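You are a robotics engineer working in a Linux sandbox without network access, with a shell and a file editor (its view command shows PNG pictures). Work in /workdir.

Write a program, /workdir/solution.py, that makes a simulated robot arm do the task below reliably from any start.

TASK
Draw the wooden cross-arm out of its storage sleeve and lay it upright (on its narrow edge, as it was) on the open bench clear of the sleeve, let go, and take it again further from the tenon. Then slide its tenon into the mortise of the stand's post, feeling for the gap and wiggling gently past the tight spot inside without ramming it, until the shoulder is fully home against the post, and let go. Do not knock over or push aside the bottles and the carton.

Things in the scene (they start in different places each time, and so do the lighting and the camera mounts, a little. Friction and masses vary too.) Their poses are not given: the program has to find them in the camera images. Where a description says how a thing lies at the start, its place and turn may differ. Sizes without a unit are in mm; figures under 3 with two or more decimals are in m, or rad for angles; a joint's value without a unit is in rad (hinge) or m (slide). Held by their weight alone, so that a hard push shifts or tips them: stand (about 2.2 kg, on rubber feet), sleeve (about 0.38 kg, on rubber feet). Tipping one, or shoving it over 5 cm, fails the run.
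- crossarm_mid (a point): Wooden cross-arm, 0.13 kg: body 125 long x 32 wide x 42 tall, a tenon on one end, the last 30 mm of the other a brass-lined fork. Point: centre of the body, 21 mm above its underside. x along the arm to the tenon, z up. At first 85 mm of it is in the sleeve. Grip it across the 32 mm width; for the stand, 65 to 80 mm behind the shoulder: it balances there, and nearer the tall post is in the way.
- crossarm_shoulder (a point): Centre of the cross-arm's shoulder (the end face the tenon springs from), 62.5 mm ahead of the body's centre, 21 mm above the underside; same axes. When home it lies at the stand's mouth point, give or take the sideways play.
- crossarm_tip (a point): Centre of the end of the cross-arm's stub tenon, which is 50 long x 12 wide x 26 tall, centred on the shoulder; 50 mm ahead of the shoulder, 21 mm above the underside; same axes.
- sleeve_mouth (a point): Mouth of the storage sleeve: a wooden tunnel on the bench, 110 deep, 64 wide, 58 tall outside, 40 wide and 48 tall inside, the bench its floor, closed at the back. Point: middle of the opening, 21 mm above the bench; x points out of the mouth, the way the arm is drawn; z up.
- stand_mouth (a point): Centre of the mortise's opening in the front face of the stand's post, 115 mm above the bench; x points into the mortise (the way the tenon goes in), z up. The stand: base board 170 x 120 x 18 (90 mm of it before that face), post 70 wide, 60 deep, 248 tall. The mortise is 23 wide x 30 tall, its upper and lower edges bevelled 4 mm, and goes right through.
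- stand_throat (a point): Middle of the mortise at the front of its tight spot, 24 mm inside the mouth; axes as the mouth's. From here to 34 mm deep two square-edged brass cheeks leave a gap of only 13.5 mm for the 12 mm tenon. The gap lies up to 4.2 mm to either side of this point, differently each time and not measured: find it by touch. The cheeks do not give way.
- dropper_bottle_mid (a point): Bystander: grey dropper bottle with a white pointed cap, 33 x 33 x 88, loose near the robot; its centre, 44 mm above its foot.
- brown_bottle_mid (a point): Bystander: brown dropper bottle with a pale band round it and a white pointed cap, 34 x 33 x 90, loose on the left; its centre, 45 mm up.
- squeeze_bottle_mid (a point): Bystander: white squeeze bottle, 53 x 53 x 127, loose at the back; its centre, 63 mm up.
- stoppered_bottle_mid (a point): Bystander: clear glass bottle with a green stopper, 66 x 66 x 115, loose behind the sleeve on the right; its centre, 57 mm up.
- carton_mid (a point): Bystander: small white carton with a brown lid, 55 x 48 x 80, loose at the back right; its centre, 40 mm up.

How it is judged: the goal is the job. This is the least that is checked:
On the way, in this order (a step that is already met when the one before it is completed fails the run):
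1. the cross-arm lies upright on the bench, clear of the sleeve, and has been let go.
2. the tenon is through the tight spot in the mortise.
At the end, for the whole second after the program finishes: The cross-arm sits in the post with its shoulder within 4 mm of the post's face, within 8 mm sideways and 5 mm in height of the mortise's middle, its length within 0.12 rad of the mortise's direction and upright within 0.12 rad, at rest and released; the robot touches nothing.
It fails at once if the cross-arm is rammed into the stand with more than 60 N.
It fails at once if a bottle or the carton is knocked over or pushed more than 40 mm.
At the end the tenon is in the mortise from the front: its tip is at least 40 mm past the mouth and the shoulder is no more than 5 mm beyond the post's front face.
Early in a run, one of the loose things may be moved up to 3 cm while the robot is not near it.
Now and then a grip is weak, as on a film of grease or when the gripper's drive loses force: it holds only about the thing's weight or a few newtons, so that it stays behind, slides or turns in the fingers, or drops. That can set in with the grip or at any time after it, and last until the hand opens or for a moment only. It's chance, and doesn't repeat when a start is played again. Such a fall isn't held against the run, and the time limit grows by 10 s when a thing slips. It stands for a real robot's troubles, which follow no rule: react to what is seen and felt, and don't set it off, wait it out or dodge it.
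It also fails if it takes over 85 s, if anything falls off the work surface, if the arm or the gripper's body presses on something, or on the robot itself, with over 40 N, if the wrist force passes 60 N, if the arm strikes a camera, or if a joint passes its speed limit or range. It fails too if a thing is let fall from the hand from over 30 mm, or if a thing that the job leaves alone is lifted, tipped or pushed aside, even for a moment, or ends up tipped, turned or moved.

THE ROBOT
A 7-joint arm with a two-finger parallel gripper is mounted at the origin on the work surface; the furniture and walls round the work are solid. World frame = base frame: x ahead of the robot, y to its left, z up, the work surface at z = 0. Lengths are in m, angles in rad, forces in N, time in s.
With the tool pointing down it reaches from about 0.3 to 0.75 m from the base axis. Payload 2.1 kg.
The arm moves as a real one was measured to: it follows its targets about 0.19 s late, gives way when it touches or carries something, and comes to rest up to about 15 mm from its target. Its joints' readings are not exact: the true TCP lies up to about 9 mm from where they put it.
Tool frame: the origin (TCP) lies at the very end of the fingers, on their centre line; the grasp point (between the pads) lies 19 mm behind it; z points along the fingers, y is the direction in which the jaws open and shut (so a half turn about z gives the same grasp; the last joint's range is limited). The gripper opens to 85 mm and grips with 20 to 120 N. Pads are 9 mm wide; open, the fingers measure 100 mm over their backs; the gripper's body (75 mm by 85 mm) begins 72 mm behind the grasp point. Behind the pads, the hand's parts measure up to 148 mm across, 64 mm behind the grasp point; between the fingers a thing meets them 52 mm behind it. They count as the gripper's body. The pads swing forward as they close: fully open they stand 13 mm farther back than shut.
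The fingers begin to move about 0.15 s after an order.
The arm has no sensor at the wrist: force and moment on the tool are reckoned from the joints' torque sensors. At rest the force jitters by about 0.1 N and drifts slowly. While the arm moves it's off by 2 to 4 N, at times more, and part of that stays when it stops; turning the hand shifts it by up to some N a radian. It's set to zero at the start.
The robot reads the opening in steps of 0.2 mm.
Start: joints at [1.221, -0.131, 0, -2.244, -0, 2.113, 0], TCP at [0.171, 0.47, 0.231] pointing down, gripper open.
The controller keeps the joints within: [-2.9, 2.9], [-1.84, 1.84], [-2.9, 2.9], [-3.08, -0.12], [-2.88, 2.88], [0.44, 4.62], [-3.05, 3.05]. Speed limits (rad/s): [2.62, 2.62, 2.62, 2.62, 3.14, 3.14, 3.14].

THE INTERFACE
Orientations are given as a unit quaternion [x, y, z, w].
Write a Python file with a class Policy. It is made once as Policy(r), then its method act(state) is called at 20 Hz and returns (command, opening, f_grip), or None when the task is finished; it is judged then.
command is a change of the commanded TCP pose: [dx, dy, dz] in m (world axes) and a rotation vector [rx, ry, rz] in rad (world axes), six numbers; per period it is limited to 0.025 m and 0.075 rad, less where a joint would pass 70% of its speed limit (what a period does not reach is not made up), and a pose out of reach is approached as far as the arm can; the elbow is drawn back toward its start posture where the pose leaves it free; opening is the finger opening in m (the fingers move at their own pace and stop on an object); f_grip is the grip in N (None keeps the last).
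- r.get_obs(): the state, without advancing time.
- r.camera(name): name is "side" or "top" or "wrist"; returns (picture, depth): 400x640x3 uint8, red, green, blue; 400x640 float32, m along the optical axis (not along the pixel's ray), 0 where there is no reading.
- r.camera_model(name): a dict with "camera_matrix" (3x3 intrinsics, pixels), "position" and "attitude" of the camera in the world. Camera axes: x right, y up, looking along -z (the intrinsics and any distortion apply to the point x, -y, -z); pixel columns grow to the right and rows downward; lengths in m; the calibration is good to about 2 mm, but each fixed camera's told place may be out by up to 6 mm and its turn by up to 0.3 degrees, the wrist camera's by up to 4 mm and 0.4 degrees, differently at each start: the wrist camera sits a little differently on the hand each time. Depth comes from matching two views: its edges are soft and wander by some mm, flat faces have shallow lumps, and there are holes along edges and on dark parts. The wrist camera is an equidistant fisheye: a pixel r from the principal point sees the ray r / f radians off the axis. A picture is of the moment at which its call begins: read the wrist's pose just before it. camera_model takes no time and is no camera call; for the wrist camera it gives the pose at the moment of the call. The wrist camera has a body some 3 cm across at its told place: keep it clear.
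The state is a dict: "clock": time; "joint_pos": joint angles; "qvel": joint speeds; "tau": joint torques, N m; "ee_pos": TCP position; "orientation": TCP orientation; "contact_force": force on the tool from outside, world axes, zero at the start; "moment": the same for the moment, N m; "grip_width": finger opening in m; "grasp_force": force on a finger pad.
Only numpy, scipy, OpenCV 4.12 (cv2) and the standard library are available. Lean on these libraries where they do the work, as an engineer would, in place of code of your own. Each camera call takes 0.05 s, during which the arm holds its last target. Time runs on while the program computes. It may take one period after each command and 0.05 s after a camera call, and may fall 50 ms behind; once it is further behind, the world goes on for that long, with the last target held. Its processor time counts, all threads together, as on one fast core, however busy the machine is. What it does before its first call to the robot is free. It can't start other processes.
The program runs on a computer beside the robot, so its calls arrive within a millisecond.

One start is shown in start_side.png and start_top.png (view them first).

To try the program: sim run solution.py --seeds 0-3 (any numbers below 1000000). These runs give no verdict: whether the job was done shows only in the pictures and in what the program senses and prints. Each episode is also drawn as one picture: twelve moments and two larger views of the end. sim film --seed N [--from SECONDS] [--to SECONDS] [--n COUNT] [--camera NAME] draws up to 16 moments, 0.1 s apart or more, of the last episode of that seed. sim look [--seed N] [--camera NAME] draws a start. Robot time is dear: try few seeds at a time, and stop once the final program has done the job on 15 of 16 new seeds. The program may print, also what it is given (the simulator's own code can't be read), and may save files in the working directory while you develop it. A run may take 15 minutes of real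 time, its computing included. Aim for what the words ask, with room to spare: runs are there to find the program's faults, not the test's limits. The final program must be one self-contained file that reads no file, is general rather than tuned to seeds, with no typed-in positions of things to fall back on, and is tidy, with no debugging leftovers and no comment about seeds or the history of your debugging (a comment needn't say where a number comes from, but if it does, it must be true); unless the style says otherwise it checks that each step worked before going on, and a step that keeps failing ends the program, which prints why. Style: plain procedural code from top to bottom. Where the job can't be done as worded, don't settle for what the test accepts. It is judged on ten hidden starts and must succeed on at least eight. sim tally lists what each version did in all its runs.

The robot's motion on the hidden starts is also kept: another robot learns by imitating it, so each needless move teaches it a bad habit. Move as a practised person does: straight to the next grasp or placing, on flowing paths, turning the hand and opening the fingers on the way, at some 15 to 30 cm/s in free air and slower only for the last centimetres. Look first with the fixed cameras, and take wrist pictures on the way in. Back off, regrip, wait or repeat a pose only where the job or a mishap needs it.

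View /workdir/start_side.png

View /workdir/start_top.png

```bash
cd /workdir; ls -la; sim --help; sim run --help; sim look --help; sim film --help; nproc; python3 -c "import numpy,scipy,cv2;print(numpy.__version__,scipy.__version__,cv2.__version__)"
```

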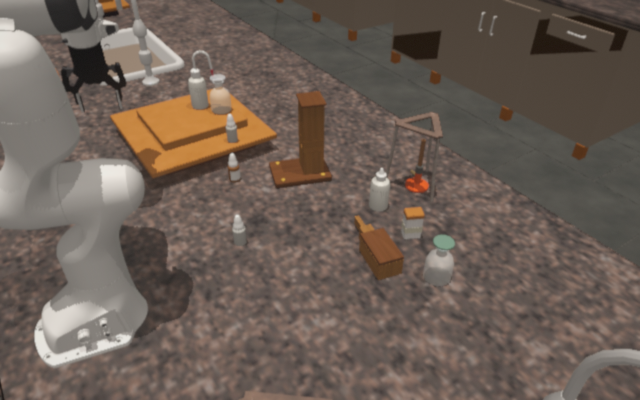

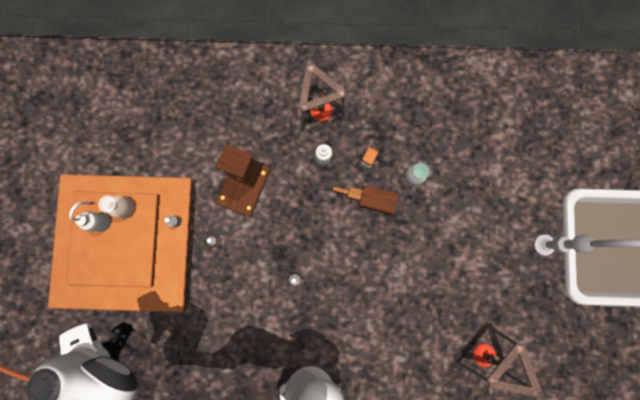

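```text
total 700
drwxr-xr-x  3 agent agent   4096 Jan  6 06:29 .
drwxr-xr-x 23 root  root    4096 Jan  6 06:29 ..
drwxr-xr-x  2 agent agent   4096 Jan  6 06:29 pics
-rw-r--r--  1 agent agent 312643 Jan  1  1970 start_side.png
-rw-r--r--  1 agent agent 386361 Jan  1  1970 start_top.png
usage: sim [-h] {run,look,film,tally} ...

positional arguments:
  {run,look,film,tally}

options:
  -h, --help            show this help message and exit
usage: sim run [-h] [--seeds SEEDS] [--film] program

positional arguments:
  program

options:
  -h, --help     show this help message and exit
  --seeds SEEDS
  --film
usage: sim look [-h] [--seed SEED] [--camera CAMERA]

options:
  -h, --help       show this help message and exit
  --seed SEED
  --camera CAMERA
usage: sim film [-h] [--seed SEED] [--from START] [--to STOP] [--n N]
                [--camera CAMERA]

options:
  -h, --help       show this help message and exit
  --seed SEED
  --from START
  --to STOP
  --n N
  --camera CAMERA
4
2.3.5 1.16.1 4.12.0
```

```bash
cd /workdir; mkdir -p dev data; cat > dev/grab.py <<'E'
import numpy as np, pickle, os, glob, time
class Policy:
    def __init__(s,r):
        s.r=r
        d={}
        for n in ("top","side","wrist"):
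            m=r.camera_model(n); d[n]=(r.camera(n),m)
        d['top2']=(r.camera('top'),r.camera_model('top'))
        d['obs']=r.get_obs()
        k=int(time.time()*1000)
        import hashlib
        fn='/workdir/data/g_%d.pkl'%k
        pickle.dump(d,open(fn,'wb'))
        print(fn)
        print(d['obs']); 
        for n in ("top","side","wrist"): print(n,d[n][1])
    def act(s,st): return None
E
sim run dev/grab.py --seeds 0-1; ls -la data pics
```

```text
seed 0: ran (1.5 s)
  peaks (forces smoothed over 0.04 s; joint_speed as a share of its limit): {'wrist_N': 0.03, 'joint_speed': 0.0}
  printed:
    /workdir/data/g_1799216992865.pkl
    {'clock': 0.2, 'joint_pos': array([ 1.22100767e+00, -1.30158041e-01, -6.63588837e-07, -2.24409558e+00,
            4.82785792e-06,  2.11268744e+00,  5.06435583e-06]), 'qvel': array([-1.77124697e-04,  2.45749341e-04,  1.96937607e-04,  6.53200237e-04,
            8.34390195e-05,  3.05861140e-04,  1.37226652e-04]), 'tau': array([-8.83589131e-03, -2.65903905e+01, -1.53360440e-01,  2.32916455e+01,
            6.83309282e-01,  2.45008692e+00,  7.35785483e-02]), 'ee_pos': array([0.17127762, 0.46952719, 0.23066459]), 'orientation': array([ 8.19361478e-01,  5.73276878e-01, -5.13347681e-04,  3.56599530e-04]), 'contact_force': array([-0.09490382, -0.03739093, -0.10381006]), 'moment': array([-0.00248377, -0.00028179,  0.0048242 ]), 'grasp_force': 0.0, 'grip_width': 0.085424}
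    top {'camera_matrix': array([[447.32351925,   0.        , 313.74486774],
           [  0.        , 447.32351925, 199.70832544],
           [  0.        ,   0.        ,   1.        ]]), 'position': array([0.43675647, 0.0128642 , 1.41218083]), 'attitude': array([ 0.03737813, -0.03856184, -0.70511152,  0.70705983])}
    side {'camera_matrix': array([[506.5277002 ,   0.        , 327.52139638],
           [  0.        , 506.5277002 , 198.72218777],
           [  0.        ,   0.        ,   1.        ]]), 'position': array([-0.06221535, -0.86321883,  0.89044131]), 'attitude': array([ 0.42716802, -0.13424706, -0.28886762,  0.8462037 ])}
    wrist {'camera_matrix': array([[309.70691629,   0.        , 322.78039672],
           [  0.        , 309.70691629, 198.6815441 ],
           [  0.        ,   0.        ,   1.        ]]), 'position': array([0.16716567, 0.3945184 , 0.40046652]), 'attitude': array([-0.02226494, -0.12738629,  0.97649319,  0.17244723])}
seed 1: ran (1.5 s)
  peaks (forces smoothed over 0.04 s; joint_speed as a share of its limit): {'wrist_N': 0.03, 'joint_speed': 0.0}
  printed:
    /workdir/data/g_1799216992880.pkl
    {'clock': 0.2, 'joint_pos': array([ 1.22099852e+00, -1.30151001e-01,  4.09005733e-06, -2.24409601e+00,
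           -5.29599828e-06,  2.11268693e+00, -1.03893522e-06]), 'qvel': array([ 2.38907801e-05, -2.31314278e-04,  3.29779578e-04,  2.41847854e-04,
            1.69395145e-04, -5.35393762e-05,  1.37228750e-04]), 'tau': array([-2.07408958e-03, -2.65981897e+01, -1.45806878e-01,  2.33006662e+01,
            6.84024563e-01,  2.44418129e+00,  7.56134252e-02]), 'ee_pos': array([0.1712814 , 0.46952468, 0.23066083]), 'orientation': array([ 8.19359500e-01,  5.73279700e-01, -5.13957017e-04,  3.62689145e-04]), 'contact_force': array([-0.02410088, -0.04330246, -0.08444844]), 'moment': array([-0.0012356 , -0.00747465,  0.00659359]), 'grasp_force': 0.0, 'grip_width': 0.085424}
    top {'camera_matrix': array([[447.32351925,   0.        , 313.74486774],
           [  0.        , 447.32351925, 199.70832544],
           [  0.        ,   0.        ,   1.        ]]), 'position': array([0.4365327 , 0.0021736 , 1.40769708]), 'attitude': array([-0.02725232,  0.03133993,  0.71319424, -0.69973502])}
    side {'camera_matrix': array([[506.5277002 ,   0.        , 327.52139638],
           [  0.        , 506.5277002 , 198.72218777],
           [  0.        ,   0.        ,   1.        ]]), 'position': array([-0.04463305, -0.85822723,  0.91364387]), 'attitude': array([ 0.4122074 , -0.13173977, -0.28336409,  0.85582386])}
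    wrist {'camera_matrix': array([[309.70691629,   0.        , 322.78039672],
           [  0.        , 309.70691629, 198.6815441 ],
           [  0.        ,   0.        ,   1.        ]]), 'position': array([0.16717192, 0.39451539, 0.40046364]), 'attitude': array([-0.02226494, -0.12738629,  0.97649319,  0.17244723])}
2 run
data:
total 14016
drwxr-xr-x 2 agent agent    4096 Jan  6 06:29 .
drwxr-xr-x 5 agent agent    4096 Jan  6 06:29 ..
-rw-r--r-- 1 agent agent 7170191 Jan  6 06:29 g_1799216992865.pkl
-rw-r--r-- 1 agent agent 7170191 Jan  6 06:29 g_1799216992880.pkl

pics:
total 8
drwxr-xr-x 2 agent agent 4096 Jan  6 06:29 .
drwxr-xr-x 5 agent agent 4096 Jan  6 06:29 ..
```

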